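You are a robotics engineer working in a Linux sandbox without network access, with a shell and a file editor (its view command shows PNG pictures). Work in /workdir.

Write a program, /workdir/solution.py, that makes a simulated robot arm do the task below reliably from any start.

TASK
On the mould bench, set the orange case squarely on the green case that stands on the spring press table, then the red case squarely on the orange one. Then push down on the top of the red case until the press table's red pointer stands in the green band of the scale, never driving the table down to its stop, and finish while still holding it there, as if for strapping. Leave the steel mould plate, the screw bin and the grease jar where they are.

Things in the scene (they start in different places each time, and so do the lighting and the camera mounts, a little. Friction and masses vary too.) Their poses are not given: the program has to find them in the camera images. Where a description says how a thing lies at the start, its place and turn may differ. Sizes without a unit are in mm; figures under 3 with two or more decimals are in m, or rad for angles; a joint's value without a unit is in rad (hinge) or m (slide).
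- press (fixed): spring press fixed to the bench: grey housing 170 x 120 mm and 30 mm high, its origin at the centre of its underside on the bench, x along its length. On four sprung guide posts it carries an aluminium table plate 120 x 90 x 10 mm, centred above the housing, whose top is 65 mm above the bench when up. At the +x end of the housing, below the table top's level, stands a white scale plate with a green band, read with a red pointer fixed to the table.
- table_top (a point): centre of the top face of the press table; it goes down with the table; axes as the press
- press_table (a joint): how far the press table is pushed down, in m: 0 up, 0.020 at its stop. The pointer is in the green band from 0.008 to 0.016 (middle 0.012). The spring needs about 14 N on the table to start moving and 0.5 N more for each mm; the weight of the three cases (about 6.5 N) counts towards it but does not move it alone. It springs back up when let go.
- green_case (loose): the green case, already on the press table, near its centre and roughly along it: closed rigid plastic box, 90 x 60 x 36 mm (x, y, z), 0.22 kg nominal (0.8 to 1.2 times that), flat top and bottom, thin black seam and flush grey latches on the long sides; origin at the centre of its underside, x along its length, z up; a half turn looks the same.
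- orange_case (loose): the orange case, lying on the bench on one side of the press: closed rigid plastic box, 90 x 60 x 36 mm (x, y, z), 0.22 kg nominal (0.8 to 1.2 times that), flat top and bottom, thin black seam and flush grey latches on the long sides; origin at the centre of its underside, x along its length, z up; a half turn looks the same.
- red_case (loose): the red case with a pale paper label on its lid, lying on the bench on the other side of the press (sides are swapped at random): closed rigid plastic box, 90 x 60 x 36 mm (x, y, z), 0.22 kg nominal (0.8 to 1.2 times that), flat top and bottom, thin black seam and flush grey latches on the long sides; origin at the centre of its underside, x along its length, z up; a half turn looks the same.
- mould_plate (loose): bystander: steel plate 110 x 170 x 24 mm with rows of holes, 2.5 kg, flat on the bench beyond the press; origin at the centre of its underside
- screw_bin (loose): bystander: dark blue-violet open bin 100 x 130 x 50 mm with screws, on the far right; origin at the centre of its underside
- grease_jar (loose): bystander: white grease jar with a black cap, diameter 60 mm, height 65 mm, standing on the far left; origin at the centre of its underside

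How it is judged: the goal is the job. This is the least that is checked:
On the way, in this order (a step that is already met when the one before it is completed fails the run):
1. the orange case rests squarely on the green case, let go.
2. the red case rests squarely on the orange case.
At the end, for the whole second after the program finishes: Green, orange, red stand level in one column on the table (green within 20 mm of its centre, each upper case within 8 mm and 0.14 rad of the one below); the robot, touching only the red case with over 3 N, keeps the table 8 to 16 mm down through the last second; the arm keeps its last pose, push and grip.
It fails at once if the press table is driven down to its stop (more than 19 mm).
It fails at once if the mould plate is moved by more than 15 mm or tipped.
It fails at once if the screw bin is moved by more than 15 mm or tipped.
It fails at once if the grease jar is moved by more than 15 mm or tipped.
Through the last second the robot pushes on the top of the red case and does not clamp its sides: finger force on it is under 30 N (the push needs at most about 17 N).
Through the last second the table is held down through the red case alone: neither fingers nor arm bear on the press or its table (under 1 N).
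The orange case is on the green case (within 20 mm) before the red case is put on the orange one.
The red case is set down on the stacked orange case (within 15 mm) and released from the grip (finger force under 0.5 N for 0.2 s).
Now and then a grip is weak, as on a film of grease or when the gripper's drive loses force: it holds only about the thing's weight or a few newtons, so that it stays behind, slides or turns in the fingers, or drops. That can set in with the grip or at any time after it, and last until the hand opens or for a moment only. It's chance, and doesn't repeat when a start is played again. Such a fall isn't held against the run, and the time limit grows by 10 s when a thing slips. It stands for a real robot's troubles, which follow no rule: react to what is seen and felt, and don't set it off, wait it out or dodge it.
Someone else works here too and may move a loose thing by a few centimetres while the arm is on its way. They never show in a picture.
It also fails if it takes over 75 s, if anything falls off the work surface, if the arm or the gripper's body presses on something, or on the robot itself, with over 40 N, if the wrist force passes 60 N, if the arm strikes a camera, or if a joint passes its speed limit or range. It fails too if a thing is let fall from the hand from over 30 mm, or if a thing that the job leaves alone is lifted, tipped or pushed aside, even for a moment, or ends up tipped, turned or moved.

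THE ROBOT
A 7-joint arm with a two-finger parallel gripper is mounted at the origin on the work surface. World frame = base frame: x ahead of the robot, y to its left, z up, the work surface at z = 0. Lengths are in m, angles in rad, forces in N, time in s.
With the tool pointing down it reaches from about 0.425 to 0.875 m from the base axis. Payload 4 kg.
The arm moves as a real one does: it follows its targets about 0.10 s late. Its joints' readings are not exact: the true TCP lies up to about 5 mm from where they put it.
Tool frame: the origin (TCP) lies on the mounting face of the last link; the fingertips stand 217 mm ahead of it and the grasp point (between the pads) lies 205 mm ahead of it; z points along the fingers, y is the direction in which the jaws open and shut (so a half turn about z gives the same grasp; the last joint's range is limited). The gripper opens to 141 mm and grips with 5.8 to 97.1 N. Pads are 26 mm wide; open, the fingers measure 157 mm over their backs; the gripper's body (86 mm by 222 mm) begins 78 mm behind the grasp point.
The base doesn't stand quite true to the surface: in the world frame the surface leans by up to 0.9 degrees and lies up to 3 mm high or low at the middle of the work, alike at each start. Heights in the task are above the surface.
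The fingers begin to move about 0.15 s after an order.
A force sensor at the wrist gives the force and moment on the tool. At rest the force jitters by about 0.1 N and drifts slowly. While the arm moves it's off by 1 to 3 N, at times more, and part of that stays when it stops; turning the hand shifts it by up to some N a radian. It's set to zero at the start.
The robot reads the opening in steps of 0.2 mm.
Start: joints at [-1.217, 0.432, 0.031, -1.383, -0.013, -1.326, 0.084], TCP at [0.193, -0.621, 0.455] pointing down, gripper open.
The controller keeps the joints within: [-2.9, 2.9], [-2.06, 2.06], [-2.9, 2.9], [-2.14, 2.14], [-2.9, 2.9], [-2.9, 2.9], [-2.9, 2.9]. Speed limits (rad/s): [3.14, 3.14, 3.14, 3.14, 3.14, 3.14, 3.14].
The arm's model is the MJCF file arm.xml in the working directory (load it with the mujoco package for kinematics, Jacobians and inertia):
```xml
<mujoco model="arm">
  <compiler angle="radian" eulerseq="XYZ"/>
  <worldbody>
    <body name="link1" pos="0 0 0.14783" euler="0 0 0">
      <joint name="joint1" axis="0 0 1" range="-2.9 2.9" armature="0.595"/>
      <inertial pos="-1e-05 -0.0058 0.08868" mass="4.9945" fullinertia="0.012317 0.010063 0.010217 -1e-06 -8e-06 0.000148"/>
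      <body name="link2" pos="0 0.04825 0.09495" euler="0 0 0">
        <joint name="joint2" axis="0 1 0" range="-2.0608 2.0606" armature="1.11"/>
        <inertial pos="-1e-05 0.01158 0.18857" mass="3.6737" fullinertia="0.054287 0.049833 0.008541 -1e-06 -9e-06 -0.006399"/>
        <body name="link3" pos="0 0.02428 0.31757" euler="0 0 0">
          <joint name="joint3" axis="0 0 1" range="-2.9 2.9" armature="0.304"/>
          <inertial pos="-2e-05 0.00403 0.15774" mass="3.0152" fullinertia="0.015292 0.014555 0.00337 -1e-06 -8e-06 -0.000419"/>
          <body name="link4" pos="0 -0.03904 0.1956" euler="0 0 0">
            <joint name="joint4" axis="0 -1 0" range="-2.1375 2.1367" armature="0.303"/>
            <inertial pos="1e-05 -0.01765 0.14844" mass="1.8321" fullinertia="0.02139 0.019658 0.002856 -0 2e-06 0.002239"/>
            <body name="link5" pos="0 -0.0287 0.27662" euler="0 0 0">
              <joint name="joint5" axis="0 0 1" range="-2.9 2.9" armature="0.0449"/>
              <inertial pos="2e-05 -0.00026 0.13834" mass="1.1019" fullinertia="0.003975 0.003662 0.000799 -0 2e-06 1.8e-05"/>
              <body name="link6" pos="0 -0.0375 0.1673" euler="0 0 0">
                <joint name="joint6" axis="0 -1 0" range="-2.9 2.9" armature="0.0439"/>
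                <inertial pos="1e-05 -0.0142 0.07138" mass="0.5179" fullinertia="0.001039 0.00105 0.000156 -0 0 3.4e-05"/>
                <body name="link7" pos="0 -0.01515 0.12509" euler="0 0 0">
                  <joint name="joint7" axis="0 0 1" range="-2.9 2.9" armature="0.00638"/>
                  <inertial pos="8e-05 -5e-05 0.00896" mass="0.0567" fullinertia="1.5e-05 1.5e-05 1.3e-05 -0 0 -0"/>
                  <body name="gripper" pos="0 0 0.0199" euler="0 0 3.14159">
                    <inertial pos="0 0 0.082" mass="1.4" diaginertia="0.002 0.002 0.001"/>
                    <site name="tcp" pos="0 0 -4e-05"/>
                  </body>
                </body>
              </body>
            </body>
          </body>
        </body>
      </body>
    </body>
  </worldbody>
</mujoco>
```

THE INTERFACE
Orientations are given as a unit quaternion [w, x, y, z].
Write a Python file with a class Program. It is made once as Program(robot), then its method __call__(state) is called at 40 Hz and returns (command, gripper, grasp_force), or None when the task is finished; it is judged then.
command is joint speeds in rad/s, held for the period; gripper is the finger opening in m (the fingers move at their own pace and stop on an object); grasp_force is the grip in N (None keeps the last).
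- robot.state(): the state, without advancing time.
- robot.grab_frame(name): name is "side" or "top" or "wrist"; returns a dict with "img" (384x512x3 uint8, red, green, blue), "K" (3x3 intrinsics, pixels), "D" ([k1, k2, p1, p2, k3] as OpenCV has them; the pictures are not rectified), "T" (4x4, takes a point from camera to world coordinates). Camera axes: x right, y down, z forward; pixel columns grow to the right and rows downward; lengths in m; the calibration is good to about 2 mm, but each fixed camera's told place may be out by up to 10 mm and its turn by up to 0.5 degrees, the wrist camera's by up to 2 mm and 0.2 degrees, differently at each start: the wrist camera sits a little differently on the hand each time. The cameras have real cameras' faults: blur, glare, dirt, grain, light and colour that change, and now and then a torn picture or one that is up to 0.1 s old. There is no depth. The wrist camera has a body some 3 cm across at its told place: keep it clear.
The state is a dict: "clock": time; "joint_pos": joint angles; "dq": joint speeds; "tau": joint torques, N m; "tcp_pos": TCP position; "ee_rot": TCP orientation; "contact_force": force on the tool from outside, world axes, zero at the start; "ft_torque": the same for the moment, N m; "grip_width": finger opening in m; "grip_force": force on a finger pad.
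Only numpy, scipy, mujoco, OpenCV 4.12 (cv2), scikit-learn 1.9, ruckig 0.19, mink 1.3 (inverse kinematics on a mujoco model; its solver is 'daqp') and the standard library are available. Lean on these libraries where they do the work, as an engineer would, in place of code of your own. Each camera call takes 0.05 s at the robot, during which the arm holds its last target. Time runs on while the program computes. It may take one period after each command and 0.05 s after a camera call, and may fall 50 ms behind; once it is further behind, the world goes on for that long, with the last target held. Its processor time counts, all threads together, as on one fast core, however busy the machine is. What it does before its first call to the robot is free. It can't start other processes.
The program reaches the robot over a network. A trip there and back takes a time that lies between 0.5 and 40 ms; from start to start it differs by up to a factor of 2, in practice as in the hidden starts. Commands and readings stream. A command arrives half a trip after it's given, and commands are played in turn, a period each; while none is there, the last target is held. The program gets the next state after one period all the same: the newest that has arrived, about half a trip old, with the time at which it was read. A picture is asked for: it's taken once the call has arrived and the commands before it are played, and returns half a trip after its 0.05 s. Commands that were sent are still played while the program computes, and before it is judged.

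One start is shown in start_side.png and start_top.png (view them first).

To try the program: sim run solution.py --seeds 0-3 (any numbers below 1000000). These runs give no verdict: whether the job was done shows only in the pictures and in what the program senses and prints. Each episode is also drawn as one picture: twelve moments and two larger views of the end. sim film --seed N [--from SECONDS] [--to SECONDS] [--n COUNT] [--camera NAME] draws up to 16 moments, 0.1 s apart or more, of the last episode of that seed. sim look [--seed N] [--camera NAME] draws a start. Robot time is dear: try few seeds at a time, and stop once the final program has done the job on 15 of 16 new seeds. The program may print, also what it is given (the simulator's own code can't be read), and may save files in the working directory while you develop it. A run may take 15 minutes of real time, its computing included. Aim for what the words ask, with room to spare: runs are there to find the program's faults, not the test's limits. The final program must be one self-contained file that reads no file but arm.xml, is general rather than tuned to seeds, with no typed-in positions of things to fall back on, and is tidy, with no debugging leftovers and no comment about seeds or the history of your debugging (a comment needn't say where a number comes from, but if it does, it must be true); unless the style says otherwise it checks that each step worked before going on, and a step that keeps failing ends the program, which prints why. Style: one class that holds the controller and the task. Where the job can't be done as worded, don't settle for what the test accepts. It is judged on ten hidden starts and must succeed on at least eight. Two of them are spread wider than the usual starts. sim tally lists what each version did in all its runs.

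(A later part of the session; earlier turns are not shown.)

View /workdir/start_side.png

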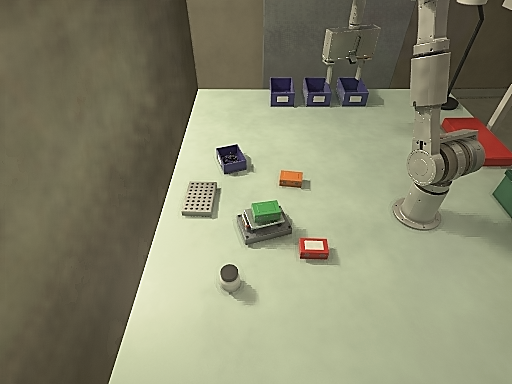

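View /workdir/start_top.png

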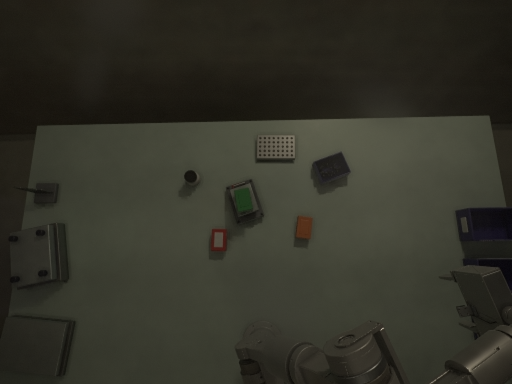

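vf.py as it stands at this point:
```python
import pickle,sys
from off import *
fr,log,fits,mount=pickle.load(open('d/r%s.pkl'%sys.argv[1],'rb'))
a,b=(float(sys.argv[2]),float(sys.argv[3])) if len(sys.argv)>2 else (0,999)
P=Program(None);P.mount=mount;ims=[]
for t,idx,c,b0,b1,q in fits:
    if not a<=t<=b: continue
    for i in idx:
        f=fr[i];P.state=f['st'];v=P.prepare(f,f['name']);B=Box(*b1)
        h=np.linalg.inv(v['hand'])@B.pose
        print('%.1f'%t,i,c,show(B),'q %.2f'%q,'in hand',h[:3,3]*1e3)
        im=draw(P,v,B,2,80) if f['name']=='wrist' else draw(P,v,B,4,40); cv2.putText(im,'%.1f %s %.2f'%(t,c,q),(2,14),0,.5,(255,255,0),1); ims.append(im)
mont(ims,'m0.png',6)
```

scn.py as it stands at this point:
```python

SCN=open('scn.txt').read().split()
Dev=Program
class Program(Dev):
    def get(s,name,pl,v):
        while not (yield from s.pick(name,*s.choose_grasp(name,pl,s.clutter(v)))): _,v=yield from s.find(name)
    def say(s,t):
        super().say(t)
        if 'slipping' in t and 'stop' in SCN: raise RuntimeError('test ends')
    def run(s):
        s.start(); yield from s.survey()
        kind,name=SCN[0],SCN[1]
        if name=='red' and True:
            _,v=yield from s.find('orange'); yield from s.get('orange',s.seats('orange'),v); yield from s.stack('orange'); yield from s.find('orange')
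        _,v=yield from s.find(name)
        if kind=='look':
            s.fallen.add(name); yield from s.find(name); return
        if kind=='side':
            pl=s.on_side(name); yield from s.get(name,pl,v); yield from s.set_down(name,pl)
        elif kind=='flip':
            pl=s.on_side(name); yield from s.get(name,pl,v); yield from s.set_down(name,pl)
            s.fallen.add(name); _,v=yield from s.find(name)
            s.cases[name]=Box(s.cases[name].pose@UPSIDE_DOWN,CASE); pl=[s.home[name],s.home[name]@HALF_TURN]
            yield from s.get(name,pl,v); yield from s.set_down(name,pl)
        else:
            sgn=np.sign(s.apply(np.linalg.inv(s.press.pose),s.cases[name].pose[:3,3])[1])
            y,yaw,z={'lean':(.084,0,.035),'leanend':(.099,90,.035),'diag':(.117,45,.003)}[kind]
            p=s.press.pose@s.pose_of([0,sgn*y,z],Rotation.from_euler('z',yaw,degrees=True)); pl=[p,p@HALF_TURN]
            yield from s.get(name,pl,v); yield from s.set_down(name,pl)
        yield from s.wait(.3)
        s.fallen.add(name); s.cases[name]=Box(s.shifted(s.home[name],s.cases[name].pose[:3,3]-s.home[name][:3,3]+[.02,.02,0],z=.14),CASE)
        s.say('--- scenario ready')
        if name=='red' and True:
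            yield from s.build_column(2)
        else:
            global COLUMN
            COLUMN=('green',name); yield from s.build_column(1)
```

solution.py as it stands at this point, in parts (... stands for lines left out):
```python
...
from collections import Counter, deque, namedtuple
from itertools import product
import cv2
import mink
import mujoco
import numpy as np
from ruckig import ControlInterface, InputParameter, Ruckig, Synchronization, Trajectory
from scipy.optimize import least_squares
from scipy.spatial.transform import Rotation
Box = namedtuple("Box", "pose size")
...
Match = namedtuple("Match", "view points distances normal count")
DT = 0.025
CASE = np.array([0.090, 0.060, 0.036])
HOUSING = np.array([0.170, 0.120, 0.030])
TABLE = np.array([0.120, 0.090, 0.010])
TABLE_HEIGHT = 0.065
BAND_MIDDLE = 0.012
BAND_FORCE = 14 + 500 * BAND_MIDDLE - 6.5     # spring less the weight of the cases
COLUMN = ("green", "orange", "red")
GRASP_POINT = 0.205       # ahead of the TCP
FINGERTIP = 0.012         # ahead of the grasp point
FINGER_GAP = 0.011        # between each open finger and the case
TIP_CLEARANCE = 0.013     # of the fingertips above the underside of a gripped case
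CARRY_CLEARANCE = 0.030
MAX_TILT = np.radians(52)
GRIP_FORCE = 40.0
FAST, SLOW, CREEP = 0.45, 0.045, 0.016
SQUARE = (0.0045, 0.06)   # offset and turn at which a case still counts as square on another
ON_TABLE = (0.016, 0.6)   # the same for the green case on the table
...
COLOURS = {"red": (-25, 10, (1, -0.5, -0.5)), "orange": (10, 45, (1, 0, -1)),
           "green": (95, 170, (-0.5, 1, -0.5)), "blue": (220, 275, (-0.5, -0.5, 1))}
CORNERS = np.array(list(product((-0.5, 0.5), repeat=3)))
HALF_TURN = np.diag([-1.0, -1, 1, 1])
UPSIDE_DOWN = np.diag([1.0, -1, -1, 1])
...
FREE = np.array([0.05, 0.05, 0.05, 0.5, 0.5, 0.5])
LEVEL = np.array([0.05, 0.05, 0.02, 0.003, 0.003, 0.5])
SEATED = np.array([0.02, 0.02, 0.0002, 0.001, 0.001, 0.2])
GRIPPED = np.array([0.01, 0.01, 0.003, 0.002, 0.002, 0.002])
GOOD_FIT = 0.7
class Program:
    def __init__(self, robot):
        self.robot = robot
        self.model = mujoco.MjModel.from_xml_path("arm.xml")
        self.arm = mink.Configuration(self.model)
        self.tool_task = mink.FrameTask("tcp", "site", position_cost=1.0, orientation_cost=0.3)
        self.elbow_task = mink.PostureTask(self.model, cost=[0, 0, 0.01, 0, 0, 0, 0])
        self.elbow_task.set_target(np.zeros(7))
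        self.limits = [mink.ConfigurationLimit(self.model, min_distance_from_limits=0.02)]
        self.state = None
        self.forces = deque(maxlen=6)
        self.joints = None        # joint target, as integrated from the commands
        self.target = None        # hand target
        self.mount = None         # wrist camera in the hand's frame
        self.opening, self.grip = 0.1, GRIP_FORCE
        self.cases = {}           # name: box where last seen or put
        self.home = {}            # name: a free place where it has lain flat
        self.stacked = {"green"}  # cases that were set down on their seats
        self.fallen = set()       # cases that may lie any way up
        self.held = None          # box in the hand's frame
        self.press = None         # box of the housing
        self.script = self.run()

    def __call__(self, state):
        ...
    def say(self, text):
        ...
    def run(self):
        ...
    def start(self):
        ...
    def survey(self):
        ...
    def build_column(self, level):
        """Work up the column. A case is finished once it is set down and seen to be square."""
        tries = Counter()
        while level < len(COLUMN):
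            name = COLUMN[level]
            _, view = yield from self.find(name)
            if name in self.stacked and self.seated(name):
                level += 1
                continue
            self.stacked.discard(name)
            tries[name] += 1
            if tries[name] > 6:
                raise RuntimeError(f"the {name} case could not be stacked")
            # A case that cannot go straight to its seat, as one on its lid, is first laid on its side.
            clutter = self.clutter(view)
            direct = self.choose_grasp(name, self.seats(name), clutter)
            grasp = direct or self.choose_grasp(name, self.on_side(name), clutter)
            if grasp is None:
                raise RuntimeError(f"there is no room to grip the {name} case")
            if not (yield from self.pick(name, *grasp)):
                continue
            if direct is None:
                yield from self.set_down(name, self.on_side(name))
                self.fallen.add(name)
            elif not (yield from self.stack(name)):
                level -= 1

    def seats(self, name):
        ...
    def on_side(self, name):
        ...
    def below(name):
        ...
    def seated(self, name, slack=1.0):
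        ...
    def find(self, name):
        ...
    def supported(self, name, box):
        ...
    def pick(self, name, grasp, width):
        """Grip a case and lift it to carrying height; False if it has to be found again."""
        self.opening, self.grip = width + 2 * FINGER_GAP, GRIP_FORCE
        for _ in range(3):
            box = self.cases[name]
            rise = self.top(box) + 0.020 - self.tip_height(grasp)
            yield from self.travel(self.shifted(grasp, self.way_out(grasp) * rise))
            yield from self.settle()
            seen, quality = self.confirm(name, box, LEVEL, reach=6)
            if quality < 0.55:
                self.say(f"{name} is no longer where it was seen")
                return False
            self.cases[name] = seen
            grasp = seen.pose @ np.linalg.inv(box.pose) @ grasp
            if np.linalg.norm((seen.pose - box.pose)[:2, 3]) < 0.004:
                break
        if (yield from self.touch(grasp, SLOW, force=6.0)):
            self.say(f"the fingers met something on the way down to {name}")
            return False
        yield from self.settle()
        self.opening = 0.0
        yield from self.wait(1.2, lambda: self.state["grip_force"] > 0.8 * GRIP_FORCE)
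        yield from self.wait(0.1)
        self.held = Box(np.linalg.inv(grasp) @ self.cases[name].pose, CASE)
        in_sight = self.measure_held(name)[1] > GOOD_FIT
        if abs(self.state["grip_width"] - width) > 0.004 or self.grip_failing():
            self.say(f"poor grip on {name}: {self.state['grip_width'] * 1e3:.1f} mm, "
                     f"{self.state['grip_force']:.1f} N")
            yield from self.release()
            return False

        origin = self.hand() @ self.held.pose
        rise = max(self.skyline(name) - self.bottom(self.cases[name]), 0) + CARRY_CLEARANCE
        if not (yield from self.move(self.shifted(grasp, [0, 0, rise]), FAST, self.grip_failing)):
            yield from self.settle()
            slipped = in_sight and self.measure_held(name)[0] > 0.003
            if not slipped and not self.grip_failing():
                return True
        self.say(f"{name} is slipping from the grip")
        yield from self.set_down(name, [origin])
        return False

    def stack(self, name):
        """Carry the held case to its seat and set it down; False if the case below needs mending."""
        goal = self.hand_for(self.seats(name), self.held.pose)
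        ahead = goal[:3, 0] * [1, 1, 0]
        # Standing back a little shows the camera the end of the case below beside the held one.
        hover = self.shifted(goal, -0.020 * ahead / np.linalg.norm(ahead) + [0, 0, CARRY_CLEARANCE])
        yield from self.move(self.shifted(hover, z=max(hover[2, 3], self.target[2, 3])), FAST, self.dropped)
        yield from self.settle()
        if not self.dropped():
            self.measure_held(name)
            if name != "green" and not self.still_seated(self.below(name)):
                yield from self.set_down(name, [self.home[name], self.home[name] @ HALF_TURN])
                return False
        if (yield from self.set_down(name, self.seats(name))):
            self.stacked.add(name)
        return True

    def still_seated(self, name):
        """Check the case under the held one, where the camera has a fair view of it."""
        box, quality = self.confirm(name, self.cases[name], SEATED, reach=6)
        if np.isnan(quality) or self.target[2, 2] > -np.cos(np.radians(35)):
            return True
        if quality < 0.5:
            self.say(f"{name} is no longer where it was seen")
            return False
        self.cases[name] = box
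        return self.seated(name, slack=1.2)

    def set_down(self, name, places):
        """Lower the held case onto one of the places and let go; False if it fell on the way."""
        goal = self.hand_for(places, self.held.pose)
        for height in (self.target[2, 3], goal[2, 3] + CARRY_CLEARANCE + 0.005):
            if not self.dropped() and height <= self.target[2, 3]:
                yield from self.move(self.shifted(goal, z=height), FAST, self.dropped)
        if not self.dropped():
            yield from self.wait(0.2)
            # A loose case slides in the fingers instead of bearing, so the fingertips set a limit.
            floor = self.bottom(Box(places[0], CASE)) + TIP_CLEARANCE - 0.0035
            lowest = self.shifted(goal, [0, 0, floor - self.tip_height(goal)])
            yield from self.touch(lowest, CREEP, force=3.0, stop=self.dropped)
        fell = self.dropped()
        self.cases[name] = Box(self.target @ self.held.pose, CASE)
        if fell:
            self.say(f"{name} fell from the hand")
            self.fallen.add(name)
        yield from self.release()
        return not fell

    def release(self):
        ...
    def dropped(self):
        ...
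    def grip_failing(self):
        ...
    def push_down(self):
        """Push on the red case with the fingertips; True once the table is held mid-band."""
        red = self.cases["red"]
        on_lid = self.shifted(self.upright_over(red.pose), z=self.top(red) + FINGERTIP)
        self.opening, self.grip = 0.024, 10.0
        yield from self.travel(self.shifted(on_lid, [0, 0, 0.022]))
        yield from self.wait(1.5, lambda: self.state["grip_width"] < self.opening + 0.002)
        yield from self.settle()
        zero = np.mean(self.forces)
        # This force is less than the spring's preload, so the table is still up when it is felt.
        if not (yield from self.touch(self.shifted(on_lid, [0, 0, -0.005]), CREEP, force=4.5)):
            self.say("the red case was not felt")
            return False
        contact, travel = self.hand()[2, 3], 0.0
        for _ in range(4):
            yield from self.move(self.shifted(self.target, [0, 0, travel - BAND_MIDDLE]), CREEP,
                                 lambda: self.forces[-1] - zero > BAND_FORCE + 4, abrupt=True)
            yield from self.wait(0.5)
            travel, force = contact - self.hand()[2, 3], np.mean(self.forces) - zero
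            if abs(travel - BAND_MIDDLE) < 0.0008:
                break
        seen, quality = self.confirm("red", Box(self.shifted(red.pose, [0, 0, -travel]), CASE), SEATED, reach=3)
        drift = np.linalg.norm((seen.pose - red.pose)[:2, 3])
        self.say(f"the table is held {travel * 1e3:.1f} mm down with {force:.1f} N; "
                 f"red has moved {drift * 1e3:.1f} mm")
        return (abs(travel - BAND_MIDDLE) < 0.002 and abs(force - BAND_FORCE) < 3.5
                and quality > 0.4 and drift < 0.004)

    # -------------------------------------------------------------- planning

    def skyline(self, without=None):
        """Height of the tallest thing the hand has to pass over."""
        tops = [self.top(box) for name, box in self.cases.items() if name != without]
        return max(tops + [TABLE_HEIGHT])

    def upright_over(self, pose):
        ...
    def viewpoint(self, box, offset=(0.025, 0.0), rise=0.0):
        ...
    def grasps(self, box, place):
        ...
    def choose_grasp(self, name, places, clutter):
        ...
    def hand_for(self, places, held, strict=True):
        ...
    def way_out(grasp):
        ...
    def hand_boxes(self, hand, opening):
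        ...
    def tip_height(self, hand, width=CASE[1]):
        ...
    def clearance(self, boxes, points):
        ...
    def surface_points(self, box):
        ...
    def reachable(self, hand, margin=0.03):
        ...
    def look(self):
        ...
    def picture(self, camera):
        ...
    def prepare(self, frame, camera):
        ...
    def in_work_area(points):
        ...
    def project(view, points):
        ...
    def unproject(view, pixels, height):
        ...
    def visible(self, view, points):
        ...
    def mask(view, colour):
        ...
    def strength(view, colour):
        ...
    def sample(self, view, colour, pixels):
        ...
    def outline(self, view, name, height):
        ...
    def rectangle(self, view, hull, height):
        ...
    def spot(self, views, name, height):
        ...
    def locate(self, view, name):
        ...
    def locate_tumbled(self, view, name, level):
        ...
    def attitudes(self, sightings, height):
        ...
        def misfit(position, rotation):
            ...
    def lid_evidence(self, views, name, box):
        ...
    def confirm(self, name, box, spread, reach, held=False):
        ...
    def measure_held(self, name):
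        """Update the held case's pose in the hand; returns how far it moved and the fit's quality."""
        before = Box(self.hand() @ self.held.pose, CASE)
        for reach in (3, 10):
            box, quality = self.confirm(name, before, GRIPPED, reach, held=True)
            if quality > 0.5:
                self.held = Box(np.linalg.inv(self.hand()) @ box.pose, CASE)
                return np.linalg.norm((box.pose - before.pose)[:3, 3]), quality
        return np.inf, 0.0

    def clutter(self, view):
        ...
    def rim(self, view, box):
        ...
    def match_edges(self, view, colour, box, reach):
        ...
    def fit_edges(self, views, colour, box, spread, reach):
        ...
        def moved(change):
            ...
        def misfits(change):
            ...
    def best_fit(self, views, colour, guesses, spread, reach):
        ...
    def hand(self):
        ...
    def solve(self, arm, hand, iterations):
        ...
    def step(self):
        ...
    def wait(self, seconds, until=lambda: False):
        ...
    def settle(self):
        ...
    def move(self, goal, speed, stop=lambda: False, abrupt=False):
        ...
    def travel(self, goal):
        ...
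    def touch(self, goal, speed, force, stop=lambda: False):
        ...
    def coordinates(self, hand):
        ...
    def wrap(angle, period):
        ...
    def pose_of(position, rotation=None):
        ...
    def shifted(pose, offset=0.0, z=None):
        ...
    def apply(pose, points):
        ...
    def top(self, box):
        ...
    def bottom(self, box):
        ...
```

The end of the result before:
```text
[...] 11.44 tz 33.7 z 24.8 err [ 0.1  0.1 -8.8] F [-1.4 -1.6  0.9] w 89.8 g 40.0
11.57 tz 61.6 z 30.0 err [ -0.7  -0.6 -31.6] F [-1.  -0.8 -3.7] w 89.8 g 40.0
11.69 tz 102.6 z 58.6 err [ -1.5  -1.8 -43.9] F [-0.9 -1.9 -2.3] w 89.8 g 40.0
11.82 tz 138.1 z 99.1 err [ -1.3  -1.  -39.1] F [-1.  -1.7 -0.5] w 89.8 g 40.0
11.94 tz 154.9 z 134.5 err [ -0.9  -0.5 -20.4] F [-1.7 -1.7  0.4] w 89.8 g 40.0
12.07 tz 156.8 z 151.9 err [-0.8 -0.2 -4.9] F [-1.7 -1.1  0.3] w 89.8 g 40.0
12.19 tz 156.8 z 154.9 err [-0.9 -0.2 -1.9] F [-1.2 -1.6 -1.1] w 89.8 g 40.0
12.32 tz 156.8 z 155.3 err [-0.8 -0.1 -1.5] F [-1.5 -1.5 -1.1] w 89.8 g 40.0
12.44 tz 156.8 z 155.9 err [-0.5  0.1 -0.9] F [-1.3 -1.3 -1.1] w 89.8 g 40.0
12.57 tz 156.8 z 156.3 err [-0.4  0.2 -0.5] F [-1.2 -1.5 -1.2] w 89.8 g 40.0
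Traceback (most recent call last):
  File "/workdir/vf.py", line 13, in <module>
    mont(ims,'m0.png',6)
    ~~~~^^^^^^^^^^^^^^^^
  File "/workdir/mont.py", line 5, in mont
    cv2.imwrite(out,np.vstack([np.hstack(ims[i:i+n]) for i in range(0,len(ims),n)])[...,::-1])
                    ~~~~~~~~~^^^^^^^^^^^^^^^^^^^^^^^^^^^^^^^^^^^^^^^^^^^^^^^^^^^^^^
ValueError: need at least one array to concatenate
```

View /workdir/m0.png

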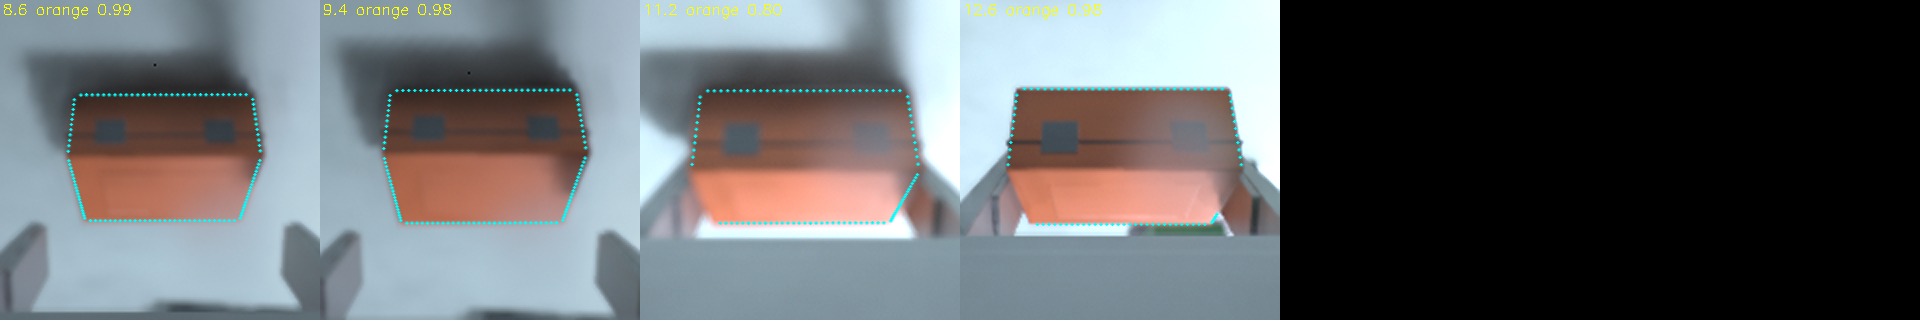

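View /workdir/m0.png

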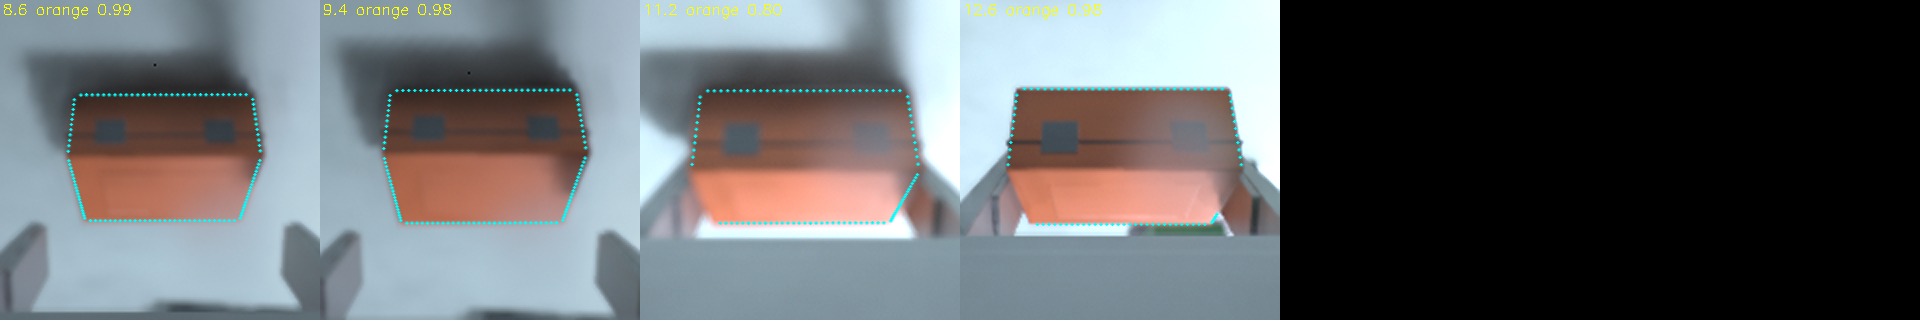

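```bash
cd /workdir; sed -i "s/if 'slipping' in t and/if SCN[1]+' is slipping' in t and s.state['grip_force']>30 and/" scn.py; python mkdev.py scn.py; sim run dev.py --seeds 19; python vf.py 03666840 36 60
```

View /workdir/m0.png

```text
seed 19: ran (42.98 s, 0.6 s of it while the program computed)
  peaks (forces smoothed over 0.04 s; joint_speed as a share of its limit): {'wrist_N': 7.76, 'joint_speed': 0.59}
  printed:
      6.3 s    [grasp [ 0.64  0.55  0.02 -0.33  0.    0.  ] w 0.06 case [0.543 0.33  0.011] lid [ 0. -0.  1.] in-case [0.    0.    0.007] cpu 0.04]
     13.4 s  green is on its seat: 3.3 mm, 0.007 rad
     20.5 s    [grasp [ 0.63 -0.51  0.02  1.49  0.   -0.  ] w 0.06 case [ 0.553 -0.306  0.011] lid [0. 0. 1.] in-case [0.    0.    0.007] cpu 0.05]
     30.9 s  --- scenario ready
     36.1 s    [lid 0.637]
     36.1 s    [grasp [ 0.52 -0.12  0.02  1.38  0.   -0.  ] w 0.06 case [ 0.516 -0.061  0.011] lid [-0.  0.  1.] in-case [0.    0.    0.007] cpu 0.04]
     41.5 s  red is slipping from the grip
     41.5 s  giving up: test ends
    key 03666840
seed 19 drawn, picture: /workdir/pics/film_49_19.png
1 run
38.2 17 red [515.2 -61.1  10.4] rpy [ 0.  -0.  72.5] q 1.00 in hand [-0.8 -0.3 51.4]
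40.0 18 red [513.3 -61.2   7.5] rpy [-0.   0.  72.6] q 0.97 in hand [-0.7 -1.9  9.9]
41.5 19 red [514.1 -60.  179.4] rpy [ 0.1  0.  72.5] q 0.97 in hand [ 0.8 -1.1  4.7]
```

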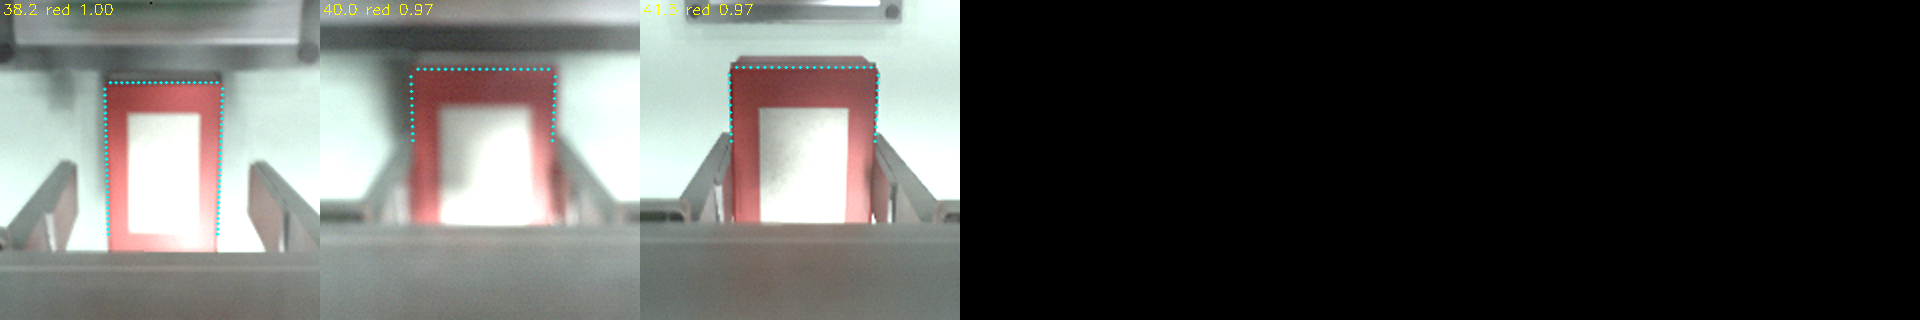

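```bash
cd /workdir; python - <<'E'
s=open('solution.py').read()
def rep(a,b):
    global s
    assert s.count(a)==1,(a,s.count(a)); s=s.replace(a,b)
rep("in_sight = self.measure_held(name)[1] > GOOD_FIT","in_sight = self.measure_held(name) > GOOD_FIT")
rep('''            slipped = in_sight and self.measure_held(name)[0] > 0.003
            if not slipped and not self.grip_failing():''','''            if not (in_sight and self.seen_to_slide(name)) and not self.grip_failing():''')
rep("returns how far it moved and the fit's quality.","returns the fit's quality, or zero if it is lost.")
rep("return np.linalg.norm((box.pose - before.pose)[:3, 3]), quality\n        return np.inf, 0.0","return quality\n        return 0.0")
rep('''    def stack(self''','''    def seen_to_slide(self, name):
        """Whether the held case has moved in the hand. Blur can mimic that, so it counts once a case."""
        before = self.held.pose
        lost = not self.measure_held(name)
        along, _, out = (self.held.pose - before)[:3, 3]
        if name in self.slid or not (lost or abs(along) > 0.004 or out > 0.007):
            return False
        self.slid.add(name)
        return True

    def stack(self''')
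rep('''        self.held = None          # box''','''        self.slid = set()         # cases that were seen to slide in the hand
        self.held = None          # box''')
open('solution.py','w').write(s)
E
python mkdev.py scn.py; echo flip orange > scn.txt; sim run dev.py --seeds 15;  echo leanend red > scn.txt; sim run dev.py --seeds 19; echo side red > scn.txt; sim run dev.py --seeds 26
```

```text
seed 15: ran (74.44 s, 1.48 s of it while the program computed)
  peaks (forces smoothed over 0.04 s; joint_speed as a share of its limit): {'wrist_N': 10.07, 'joint_speed': 0.82}
  printed:
      6.3 s    [grasp [0.55 0.64 0.03 0.78 0.79 0.  ] w 0.09 case [0.442 0.33  0.014] lid [ 0. -0.  1.] in-case [ 0.    -0.001  0.013] cpu 0.02]
     24.7 s    [lid 0.480]
     24.7 s    [grasp [ 0.55  0.63  0.03  1.59 -0.85  0.  ] w 0.09 case [0.436 0.332 0.027] lid [ 0.61 -0.79 -0.07] in-case [ 0.    -0.     0.012] cpu 0.02]
     37.3 s  --- scenario ready
     43.1 s    [lid -0.294]
     43.1 s    [no grasp]
     43.1 s    [grasp [0.56 0.64 0.03 0.79 0.79 0.  ] w 0.09 case [0.444 0.333 0.013] lid [-0.  0. -1.] in-case [-0.     0.001 -0.013] cpu 0.02]
     61.4 s    [lid -0.455]
     61.4 s    [grasp [ 0.55  0.63  0.03 -1.56  0.85 -0.01] w 0.09 case [0.436 0.332 0.027] lid [ 0.6  -0.79 -0.07] in-case [0.    0.001 0.012] cpu 0.02]
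    key 03407811
seed 15 drawn, picture: /workdir/pics/film_50_15.png
1 run
seed 19: ran (50.94 s, 1.13 s of it while the program computed)
  peaks (forces smoothed over 0.04 s; joint_speed as a share of its limit): {'wrist_N': 5.24, 'joint_speed': 0.8}
  printed:
      6.2 s    [grasp [ 0.64  0.55  0.02 -0.33  0.    0.  ] w 0.06 case [0.543 0.33  0.011] lid [ 0. -0.  1.] in-case [0.    0.    0.007] cpu 0.03]
     13.3 s  green is on its seat: 3.2 mm, 0.009 rad
     20.3 s    [grasp [ 0.63 -0.51  0.02  1.49  0.    0.  ] w 0.06 case [ 0.553 -0.306  0.011] lid [ 0. -0.  1.] in-case [0.    0.    0.007] cpu 0.04]
     30.8 s  --- scenario ready
     36.2 s    [lid 0.590]
     36.2 s    [grasp [ 0.52 -0.12  0.04  1.37 -0.38  0.02] w 0.06 case [ 0.514 -0.057  0.029] lid [-0.1  -0.36  0.93] in-case [-0.     0.     0.007] cpu 0.04]
     44.5 s  orange is on its seat: 0.6 mm, 0.001 rad
     49.5 s  red is on its seat: 0.9 mm, 0.001 rad
    key 03666840
seed 19 drawn, picture: /workdir/pics/film_51_19.png
1 run
seed 26: ran (74.63 s, 1.48 s of it while the program computed)
  peaks (forces smoothed over 0.04 s; joint_speed as a share of its limit): {'wrist_N': 4.47, 'joint_speed': 0.65}
  printed:
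      6.6 s    [grasp [ 0.42  0.38  0.02 -0.38  0.26  0.  ] w 0.09 case [0.393 0.156 0.013] lid [-0. -0.  1.] in-case [-0.   -0.    0.01] cpu 0.11]
     14.6 s  green is on its seat: 6.7 mm, 0.076 rad
     22.1 s    [grasp [ 0.63 -0.5   0.02  0.48  0.79  0.  ] w 0.09 case [ 0.555 -0.303  0.012] lid [ 0. -0.  1.] in-case [ 0.    -0.001  0.013] cpu 0.06]
     24.5 s  red is no longer where it was seen
     27.3 s    [grasp [ 0.63 -0.5   0.02  0.48  0.79  0.  ] w 0.09 case [ 0.555 -0.303  0.011] lid [-0. -0.  1.] in-case [ 0.    -0.001  0.013] cpu 0.05]
     29.7 s  red is no longer where it was seen
     32.4 s    [grasp [ 0.63 -0.5   0.02  0.48  0.79  0.  ] w 0.09 case [ 0.555 -0.303  0.011] lid [-0. -0.  1.] in-case [ 0.    -0.001  0.013] cpu 0.05]
     34.8 s  red is no longer where it was seen
     37.5 s    [grasp [ 0.63 -0.5   0.02  0.48  0.79  0.  ] w 0.09 case [ 0.555 -0.303  0.011] lid [-0. -0.  1.] in-case [ 0.    -0.001  0.013] cpu 0.05]
     39.9 s  red is no longer where it was seen
     42.5 s    [grasp [ 0.63 -0.5   0.02  0.48  0.79  0.  ] w 0.09 case [ 0.555 -0.303  0.011] lid [-0. -0.  1.] in-case [ 0.    -0.001  0.013] cpu 0.05]
     44.9 s  red is no longer where it was seen
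     47.6 s    [grasp [ 0.63 -0.5   0.02  0.48  0.79  0.  ] w 0.09 case [ 0.555 -0.303  0.011] lid [-0. -0.  1.] in-case [ 0.    -0.001  0.013] cpu 0.05]
     50.0 s  red is no longer where it was seen
     52.7 s    [grasp [ 0.63 -0.5   0.02  0.48  0.79  0.  ] w 0.09 case [ 0.555 -0.303  0.011] lid [-0. -0.  1.] in-case [-0.    -0.001  0.013] cpu 0.04]
     55.1 s  red is no longer where it was seen
     57.8 s    [grasp [ 0.63 -0.5   0.02  0.48  0.79  0.  ] w 0.09 case [ 0.555 -0.303  0.011] lid [-0. -0.  1.] in-case [ 0.    -0.001  0.013] cpu 0.05]
     60.2 s  red is no longer where it was seen
     62.9 s    [grasp [ 0.63 -0.5   0.02  0.48  0.79  0.  ] w 0.09 case [ 0.555 -0.303  0.011] lid [-0. -0.  1.] in-case [ 0.    -0.001  0.013] cpu 0.04]
     65.2 s  red is no longer where it was seen
     67.9 s    [grasp [ 0.63 -0.5   0.02  0.48  0.79  0.  ] w 0.09 case [ 0.555 -0.303  0.011] lid [-0. -0.  1.] in-case [ 0.    -0.001  0.013] cpu 0.04]
     70.3 s  red is no longer where it was seen
     73.0 s    [grasp [ 0.63 -0.5   0.02  0.48  0.79  0.  ] w 0.09 case [ 0.555 -0.303  0.011] lid [-0. -0.  1.] in-case [ 0.    -0.001  0.013] cpu 0.05]
    key 03640288
seed 26 drawn, picture: /workdir/pics/film_52_26.png
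1 run
```

```bash
cd /workdir; python vf.py 03640288 22 25; python - <<'E'
s=open('solution.py').read()
def rep(a,b):
    global s
    assert s.count(a)==1,(a,s.count(a)); s=s.replace(a,b)
rep('''            seen, quality = self.confirm(name, box, LEVEL, reach=6)
            if quality < 0.55:
                self.say(f"{name} is no longer where it was seen")
                return False
            self.cases[name] = seen
''','''            if not self.still_there(name, LEVEL):
                return False
            seen = self.cases[name]
''')
rep('''            if name != "green" and not self.still_seated(self.below(name)):
''','''            below, fair_view = self.below(name), goal[2, 2] < -np.cos(np.radians(35))
            if (name != "green" and fair_view
                    and not (self.still_there(below, SEATED) and self.seated(below, slack=1.4))):
''')
i=s.index('    def still_seated'); j=s.index('    def set_down')
s=s[:i]+'''    def still_there(self, name, spread):
        """Refine a case's pose from close by; False if it has to be looked for from above.

        Glare or blur can hide a case from close by, so a second miss at a place where it has
        since been found again does not count.
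        """
        place = self.cases[name].pose[:3, 3]
        box, quality = self.confirm(name, self.cases[name], spread, reach=6)
        if quality > 0.55:
            self.cases[name] = box
        elif not np.isnan(quality) and np.linalg.norm(self.missed.get(name, np.inf) - place) > 0.005:
            self.say(f"{name} is no longer where it was seen")
            self.missed[name] = place
            return False
        return True

'''+s[j:]
rep('''        self.held = None          # box''','''        self.missed = {}          # name: place where a close look last failed to show it
        self.held = None          # box''')
rep("if name in self.stacked and self.seated(name):","if name in self.stacked and self.seated(name, slack=1.3 if tries[name] > 1 else 1.0):")
i=s.index('        seen, quality = self.confirm("red"'); j=s.index('    # -------------------------------------------------------------- planning')
s=s[:i]+'''        self.say(f"the table is held {travel * 1e3:.1f} mm down with {force:.1f} N")
        self.cases["red"] = Box(self.shifted(red.pose, [0, 0, -travel]), CASE)
        in_place = self.still_there("red", SEATED)
        drift = np.linalg.norm((self.cases["red"].pose - red.pose)[:2, 3])
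        self.cases["red"] = red
        return in_place and drift < 0.004 and abs(travel - BAND_MIDDLE) < 0.002 and abs(force - BAND_FORCE) < 3.5

'''+s[j:]
open('solution.py','w').write(s)
E
```

View /workdir/m0.png

```bash
cd /workdir; sed -n 1,400p solution.py
```

```text
22.1 12 red [ 555.4 -303.    11.5] rpy [ 0.  -0.  89.1] q 1.00 in hand [ 49.8 -15.7 157.3]
22.1 12 red [ 555.4 -303.    11.5] rpy [ 0.  -0.  89.1] q 1.00 in hand [ 49.8 -15.7 157.3]
22.1 12 red [ 539.7 -302.7   11.6] rpy [  0.  -0. -91.] q 0.30 in hand [ 49.3   0.1 157.3]
24.5 13 red [ 548.2 -303.3   12.8] rpy [-0.  -0.  89.5] q 0.40 in hand [33.3 -0.1 44.5]
24.5 14 red [ 548.2 -303.3   12.8] rpy [-0.  -0.  89.6] q 0.40 in hand [33.3 -0.1 44.5]
24.5 15 red [ 548.2 -303.3   12.8] rpy [-0.  -0.  89.4] q 0.40 in hand [33.3  0.  44.4]
```

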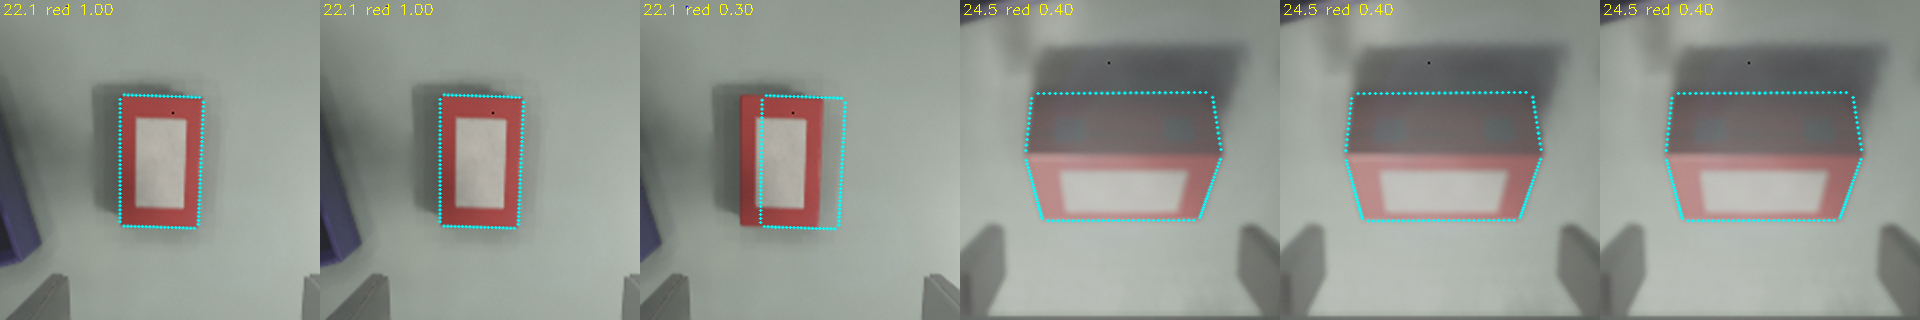

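```text
"""Stack the orange and the red case on the green one, then hold the press table in its green band.

Poses are 4x4 matrices. The hand's pose is taken at the grasp point, a box's at its centre.
Methods that take robot time are generators that yield one joint speed command per period.
"""
from collections import Counter, deque, namedtuple
from itertools import product

import cv2
import mink
import mujoco
import numpy as np
from ruckig import ControlInterface, InputParameter, Ruckig, Synchronization, Trajectory
from scipy.optimize import least_squares
from scipy.spatial.transform import Rotation

Box = namedtuple("Box", "pose size")
# An edge of a box in a view: the points that were found, out of `count`, and where along the normal.
Match = namedtuple("Match", "view points distances normal count")

DT = 0.025
CASE = np.array([0.090, 0.060, 0.036])
HOUSING = np.array([0.170, 0.120, 0.030])
TABLE = np.array([0.120, 0.090, 0.010])
TABLE_HEIGHT = 0.065
BAND_MIDDLE = 0.012
BAND_FORCE = 14 + 500 * BAND_MIDDLE - 6.5     # spring less the weight of the cases
COLUMN = ("green", "orange", "red")

GRASP_POINT = 0.205       # ahead of the TCP
FINGERTIP = 0.012         # ahead of the grasp point
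FINGER_GAP = 0.011        # between each open finger and the case
TIP_CLEARANCE = 0.013     # of the fingertips above the underside of a gripped case
CARRY_CLEARANCE = 0.030
MAX_TILT = np.radians(52)
GRIP_FORCE = 40.0
FAST, SLOW, CREEP = 0.45, 0.045, 0.016
SQUARE = (0.0045, 0.06)   # offset and turn at which a case still counts as square on another
ON_TABLE = (0.016, 0.6)   # the same for the green case on the table

# Hue range in degrees, and a mix of the channels that is zero on the bench once that is made grey.
COLOURS = {"red": (-25, 10, (1, -0.5, -0.5)), "orange": (10, 45, (1, 0, -1)),
           "green": (95, 170, (-0.5, 1, -0.5)), "blue": (220, 275, (-0.5, -0.5, 1))}
CORNERS = np.array(list(product((-0.5, 0.5), repeat=3)))
HALF_TURN = np.diag([-1.0, -1, 1, 1])
UPSIDE_DOWN = np.diag([1.0, -1, -1, 1])

# How far a fit may be expected to move a box along and about the world's axes.
FREE = np.array([0.05, 0.05, 0.05, 0.5, 0.5, 0.5])
LEVEL = np.array([0.05, 0.05, 0.02, 0.003, 0.003, 0.5])
SEATED = np.array([0.02, 0.02, 0.0002, 0.001, 0.001, 0.2])
GRIPPED = np.array([0.01, 0.01, 0.003, 0.002, 0.002, 0.002])
GOOD_FIT = 0.7


class Program:
    def __init__(self, robot):
        self.robot = robot
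        self.model = mujoco.MjModel.from_xml_path("arm.xml")
        self.arm = mink.Configuration(self.model)
        self.tool_task = mink.FrameTask("tcp", "site", position_cost=1.0, orientation_cost=0.3)
        self.elbow_task = mink.PostureTask(self.model, cost=[0, 0, 0.01, 0, 0, 0, 0])
        self.elbow_task.set_target(np.zeros(7))
        self.limits = [mink.ConfigurationLimit(self.model, min_distance_from_limits=0.02)]
        self.state = None
        self.forces = deque(maxlen=6)
        self.joints = None        # joint target, as integrated from the commands
        self.target = None        # hand target
        self.mount = None         # wrist camera in the hand's frame
        self.opening, self.grip = 0.1, GRIP_FORCE
        self.cases = {}           # name: box where last seen or put
        self.home = {}            # name: a free place where it has lain flat
        self.stacked = {"green"}  # cases that were set down on their seats
        self.fallen = set()       # cases that may lie any way up
        self.slid = set()         # cases that were seen to slide in the hand
        self.missed = {}          # name: place where a close look last failed to show it
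        self.held = None          # box in the hand's frame
        self.press = None         # box of the housing
        self.script = self.run()

    def __call__(self, state):
        self.state = state
        self.forces.append(state["contact_force"][2])
        try:
            speeds = next(self.script)
        except StopIteration:
            return None
        except RuntimeError as error:
            self.say(f"giving up: {error}")
            return None
        return speeds, self.opening, self.grip

    def say(self, text):
        print(f"{self.state['clock']:5.1f} s  {text}")

    # ------------------------------------------------------------------ task

    def run(self):
        self.start()
        yield from self.survey()
        level = 1 if self.seated("green") else 0
        for _ in range(3):
            yield from self.build_column(level)
            if (yield from self.push_down()):
                return
            level = 2
        raise RuntimeError("the press table could not be held in the green band")

    def start(self):
        self.joints = np.array(self.state["joint_pos"])
        self.arm.update(self.joints)
        self.target = self.hand()
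        self.mount = np.linalg.inv(self.target) @ self.robot.grab_frame("wrist")["T"]

    def survey(self):
        """Spot the cases from afar, then measure the green case and the press from above."""
        for _ in range(4):
            views = [self.picture("top"), self.picture("side")]
            for name in COLUMN:
                height = CASE[2] / 2 + (TABLE_HEIGHT if name == "green" else 0)
                box = None if name in self.cases else self.spot(views, name, height)
                if box is not None:
                    self.cases[name], self.home[name] = box, box.pose
            if len(self.cases) == len(COLUMN):
                break
            yield from self.wait(0.2)
        else:
            raise RuntimeError(f"only these cases can be seen: {list(self.cases)}")
        yield from self.travel(self.viewpoint(self.cases["green"]))
        yield from self.wait(0.8)
        self.joints = np.array(self.state["joint_pos"])     # takes out the servos' standing error
        green, view = yield from self.find("green")
        drop = CASE[2] / 2 + TABLE_HEIGHT - HOUSING[2] / 2
        guesses = [Box(self.shifted(green.pose, [x, y, -drop]), HOUSING)
                   for x, y in product((0, -0.007, 0.007), repeat=2)]
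        press, quality = self.best_fit([view], "dark", guesses, SEATED, reach=7)
        self.press = press if quality > 0.5 else guesses[0]

    def build_column(self, level):
        """Work up the column. A case is finished once it is set down and seen to be square."""
        tries = Counter()
        while level < len(COLUMN):
            name = COLUMN[level]
            _, view = yield from self.find(name)
            if name in self.stacked and self.seated(name, slack=1.3 if tries[name] > 1 else 1.0):
                level += 1
                continue
            self.stacked.discard(name)
            tries[name] += 1
            if tries[name] > 6:
                raise RuntimeError(f"the {name} case could not be stacked")
            # A case that cannot go straight to its seat, as one on its lid, is first laid on its side.
            clutter = self.clutter(view)
            direct = self.choose_grasp(name, self.seats(name), clutter)
            grasp = direct or self.choose_grasp(name, self.on_side(name), clutter)
            if grasp is None:
                raise RuntimeError(f"there is no room to grip the {name} case")
            if not (yield from self.pick(name, *grasp)):
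                continue
            if direct is None:
                yield from self.set_down(name, self.on_side(name))
                self.fallen.add(name)
            elif not (yield from self.stack(name)):
                level -= 1

    def seats(self, name):
        """The two poses, a half turn apart, at which a case belongs."""
        if name == "green":
            seat = self.shifted(self.press.pose, [0, 0, TABLE_HEIGHT + (CASE[2] - HOUSING[2]) / 2])
        else:
            seat = self.shifted(self.cases[self.below(name)].pose, [0, 0, CASE[2]])
        return [seat, seat @ HALF_TURN]

    def on_side(self, name):
        """Poses of a case on its long side at its home, end on to the arm, which can lean either way."""
        centre = self.home[name][:3, 3] + [0, 0, (CASE[1] - CASE[2]) / 2]
        azimuth = np.arctan2(centre[1], centre[0])
        return [self.pose_of(centre, Rotation.from_euler("ZX", [azimuth + yaw, roll]))
                for yaw, roll in product((0, np.pi), (np.pi / 2, -np.pi / 2))]

    @staticmethod
    def below(name):
        return COLUMN[COLUMN.index(name) - 1]

    def seated(self, name, slack=1.0):
        error = np.linalg.inv(self.seats(name)[0]) @ self.cases[name].pose
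        offset, turn = np.hypot(*error[:2, 3]), np.arccos(min(abs(error[0, 0]), 1))
        max_offset, max_turn = ON_TABLE if name == "green" else SQUARE
        good = (error[2, 2] > 0.99 and abs(error[2, 3]) < 0.010
                and offset < slack * max_offset and turn < slack * max_turn)
        self.say(f"{name} is {'on' if good else 'off'} its seat: {offset * 1e3:.1f} mm, {turn:.3f} rad")
        return good

    def find(self, name):
        """Measure a case with the wrist camera above it; returns its box and the view."""
        for attempt in range(6):
            yield from self.travel(self.viewpoint(self.cases[name], rise=0.05 * max(attempt - 2, 0)))
            view = yield from self.look()
            box, quality = self.locate(view, name)
            if box is None:
                rough = self.spot([self.picture("side"), self.picture("top")], name, CASE[2] / 2)
                if rough is not None:
                    self.cases[name] = Box(self.shifted(rough.pose, z=self.cases[name].pose[2, 3]), CASE)
                continue
            overhead = np.linalg.norm((box.pose - view["T"])[:2, 3]) < 0.07
            plain = quality > GOOD_FIT and self.supported(name, box)
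            self.cases[name] = box
            if not overhead:
                continue
            if name in self.fallen or (attempt > 1 and not plain):
                box, quality = yield from self.locate_tumbled(view, name, box if plain else None)
                if quality > 0.5:
                    self.cases[name] = box
                    self.fallen.discard(name)
                    return box, view
            elif plain:
                if self.top(box) < TABLE_HEIGHT:
                    self.home[name] = box.pose
                return box, view
        raise RuntimeError(f"the {name} case cannot be measured")

    def supported(self, name, box):
        """Whether a box lies at the height of the bench, the press table or another case's top."""
        if self.press is None:
            return True
        bench = self.bottom(self.press)
        levels = [bench, bench + TABLE_HEIGHT] + [self.top(other) for key, other in self.cases.items()
                                                  if key != name and self.bottom(other) > bench + 0.04]
        return np.abs(np.array(levels) - self.bottom(box)).min() < 0.008

    def pick(self, name, grasp, width):
        """Grip a case and lift it to carrying height; False if it has to be found again."""
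        self.opening, self.grip = width + 2 * FINGER_GAP, GRIP_FORCE
        for _ in range(3):
            box = self.cases[name]
            rise = self.top(box) + 0.020 - self.tip_height(grasp)
            yield from self.travel(self.shifted(grasp, self.way_out(grasp) * rise))
            yield from self.settle()
            if not self.still_there(name, LEVEL):
                return False
            seen = self.cases[name]
            grasp = seen.pose @ np.linalg.inv(box.pose) @ grasp
            if np.linalg.norm((seen.pose - box.pose)[:2, 3]) < 0.004:
                break
        if (yield from self.touch(grasp, SLOW, force=6.0)):
            self.say(f"the fingers met something on the way down to {name}")
            return False
        yield from self.settle()
        self.opening = 0.0
        yield from self.wait(1.2, lambda: self.state["grip_force"] > 0.8 * GRIP_FORCE)
        yield from self.wait(0.1)
        self.held = Box(np.linalg.inv(grasp) @ self.cases[name].pose, CASE)
        in_sight = self.measure_held(name) > GOOD_FIT
        if abs(self.state["grip_width"] - width) > 0.004 or self.grip_failing():
            self.say(f"poor grip on {name}: {self.state['grip_width'] * 1e3:.1f} mm, "
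                     f"{self.state['grip_force']:.1f} N")
            yield from self.release()
            return False

        origin = self.hand() @ self.held.pose
        rise = max(self.skyline(name) - self.bottom(self.cases[name]), 0) + CARRY_CLEARANCE
        if not (yield from self.move(self.shifted(grasp, [0, 0, rise]), FAST, self.grip_failing)):
            yield from self.settle()
            if not (in_sight and self.seen_to_slide(name)) and not self.grip_failing():
                return True
        self.say(f"{name} is slipping from the grip")
        yield from self.set_down(name, [origin])
        return False

    def seen_to_slide(self, name):
        """Whether the held case has moved in the hand. Blur can mimic that, so it counts once a case."""
        before = self.held.pose
        lost = not self.measure_held(name)
        along, _, out = (self.held.pose - before)[:3, 3]
        if name in self.slid or not (lost or abs(along) > 0.004 or out > 0.007):
            return False
        self.slid.add(name)
        return True

    def stack(self, name):
        """Carry the held case to its seat and set it down; False if the case below needs mending."""
        goal = self.hand_for(self.seats(name), self.held.pose)
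        ahead = goal[:3, 0] * [1, 1, 0]
        # Standing back a little shows the camera the end of the case below beside the held one.
        hover = self.shifted(goal, -0.020 * ahead / np.linalg.norm(ahead) + [0, 0, CARRY_CLEARANCE])
        yield from self.move(self.shifted(hover, z=max(hover[2, 3], self.target[2, 3])), FAST, self.dropped)
        yield from self.settle()
        if not self.dropped():
            self.measure_held(name)
            below, fair_view = self.below(name), goal[2, 2] < -np.cos(np.radians(35))
            if (name != "green" and fair_view
                    and not (self.still_there(below, SEATED) and self.seated(below, slack=1.4))):
                yield from self.set_down(name, [self.home[name], self.home[name] @ HALF_TURN])
                return False
        if (yield from self.set_down(name, self.seats(name))):
            self.stacked.add(name)
        return True

    def still_there(self, name, spread):
        """Refine a case's pose from close by; False if it has to be looked for from above.

        Glare or blur can hide a case from close by, so a second miss at a place where it has
        since been found again does not count.
        """
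        place = self.cases[name].pose[:3, 3]
        box, quality = self.confirm(name, self.cases[name], spread, reach=6)
        if quality > 0.55:
            self.cases[name] = box
        elif not np.isnan(quality) and np.linalg.norm(self.missed.get(name, np.inf) - place) > 0.005:
            self.say(f"{name} is no longer where it was seen")
            self.missed[name] = place
            return False
        return True

    def set_down(self, name, places):
        """Lower the held case onto one of the places and let go; False if it fell on the way."""
        goal = self.hand_for(places, self.held.pose)
        for height in (self.target[2, 3], goal[2, 3] + CARRY_CLEARANCE + 0.005):
            if not self.dropped() and height <= self.target[2, 3]:
                yield from self.move(self.shifted(goal, z=height), FAST, self.dropped)
        if not self.dropped():
            yield from self.wait(0.2)
            # A loose case slides in the fingers instead of bearing, so the fingertips set a limit.
            floor = self.bottom(Box(places[0], CASE)) + TIP_CLEARANCE - 0.0035
            lowest = self.shifted(goal, [0, 0, floor - self.tip_height(goal)])
            yield from self.touch(lowest, CREEP, force=3.0, stop=self.dropped)
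        fell = self.dropped()
        self.cases[name] = Box(self.target @ self.held.pose, CASE)
        if fell:
            self.say(f"{name} fell from the hand")
            self.fallen.add(name)
        yield from self.release()
        return not fell

    def release(self):
        self.opening = np.abs(self.held.pose[1, :3]) @ CASE + 2 * FINGER_GAP
        yield from self.wait(1.5, lambda: self.state["grip_width"] > self.opening - 0.003)
        yield from self.wait(0.2)
        self.held = None

    def dropped(self):
        return self.state["grip_width"] < CASE[2] - 0.006

    def grip_failing(self):
        return self.dropped() or self.state["grip_force"] < GRIP_FORCE / 2

    def push_down(self):
        """Push on the red case with the fingertips; True once the table is held mid-band."""
        red = self.cases["red"]
        on_lid = self.shifted(self.upright_over(red.pose), z=self.top(red) + FINGERTIP)
        self.opening, self.grip = 0.024, 10.0
        yield from self.travel(self.shifted(on_lid, [0, 0, 0.022]))
        yield from self.wait(1.5, lambda: self.state["grip_width"] < self.opening + 0.002)
        yield from self.settle()
        zero = np.mean(self.forces)
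        # This force is less than the spring's preload, so the table is still up when it is felt.
        if not (yield from self.touch(self.shifted(on_lid, [0, 0, -0.005]), CREEP, force=4.5)):
            self.say("the red case was not felt")
            return False
        contact, travel = self.hand()[2, 3], 0.0
        for _ in range(4):
            yield from self.move(self.shifted(self.target, [0, 0, travel - BAND_MIDDLE]), CREEP,
                                 lambda: self.forces[-1] - zero > BAND_FORCE + 4, abrupt=True)
            yield from self.wait(0.5)
            travel, force = contact - self.hand()[2, 3], np.mean(self.forces) - zero
            if abs(travel - BAND_MIDDLE) < 0.0008:
                break
        self.say(f"the table is held {travel * 1e3:.1f} mm down with {force:.1f} N")
        self.cases["red"] = Box(self.shifted(red.pose, [0, 0, -travel]), CASE)
        in_place = self.still_there("red", SEATED)
        drift = np.linalg.norm((self.cases["red"].pose - red.pose)[:2, 3])
        self.cases["red"] = red
        return in_place and drift < 0.004 and abs(travel - BAND_MIDDLE) < 0.002 and abs(force - BAND_FORCE) < 3.5

    # -------------------------------------------------------------- planning

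    def skyline(self, without=None):
        """Height of the tallest thing the hand has to pass over."""
        tops = [self.top(box) for name, box in self.cases.items() if name != without]
        return max(tops + [TABLE_HEIGHT])

    def upright_over(self, pose):
        """The hand pose that points down, square to a box, with the least turn of the wrist."""
        azimuth = np.arctan2(pose[1, 3], pose[0, 3])
        yaw = azimuth + self.wrap(np.arctan2(pose[1, 0], pose[0, 0]) - azimuth, np.pi)
        return self.pose_of(pose[:3, 3], Rotation.from_euler("ZX", [yaw, np.pi]))

    def viewpoint(self, box, offset=(0.025, 0.0), rise=0.0):
        """A reachable hand pose with the camera above the box, at an offset along the hand's axes."""
        hand = self.upright_over(box.pose) @ self.pose_of([offset[0] - self.mount[0, 3], offset[1], 0])
        for extra in np.arange(0, 0.3, 0.03):
            pose = self.shifted(hand, z=self.skyline() + FINGERTIP + 0.028 + rise + extra)
            if self.reachable(pose):
                return pose
        raise RuntimeError("a case lies out of reach")

    def grasps(self, box, place):
        """Grasps, as (cost, pose in the case's frame, width), that suit both ends of a move."""
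        ups = [place[2, :3], box.pose[2, :3]]
        for quarter, pitch, slide in product(range(4), range(-180, 180, 15), (0, -0.012, 0.012)):
```

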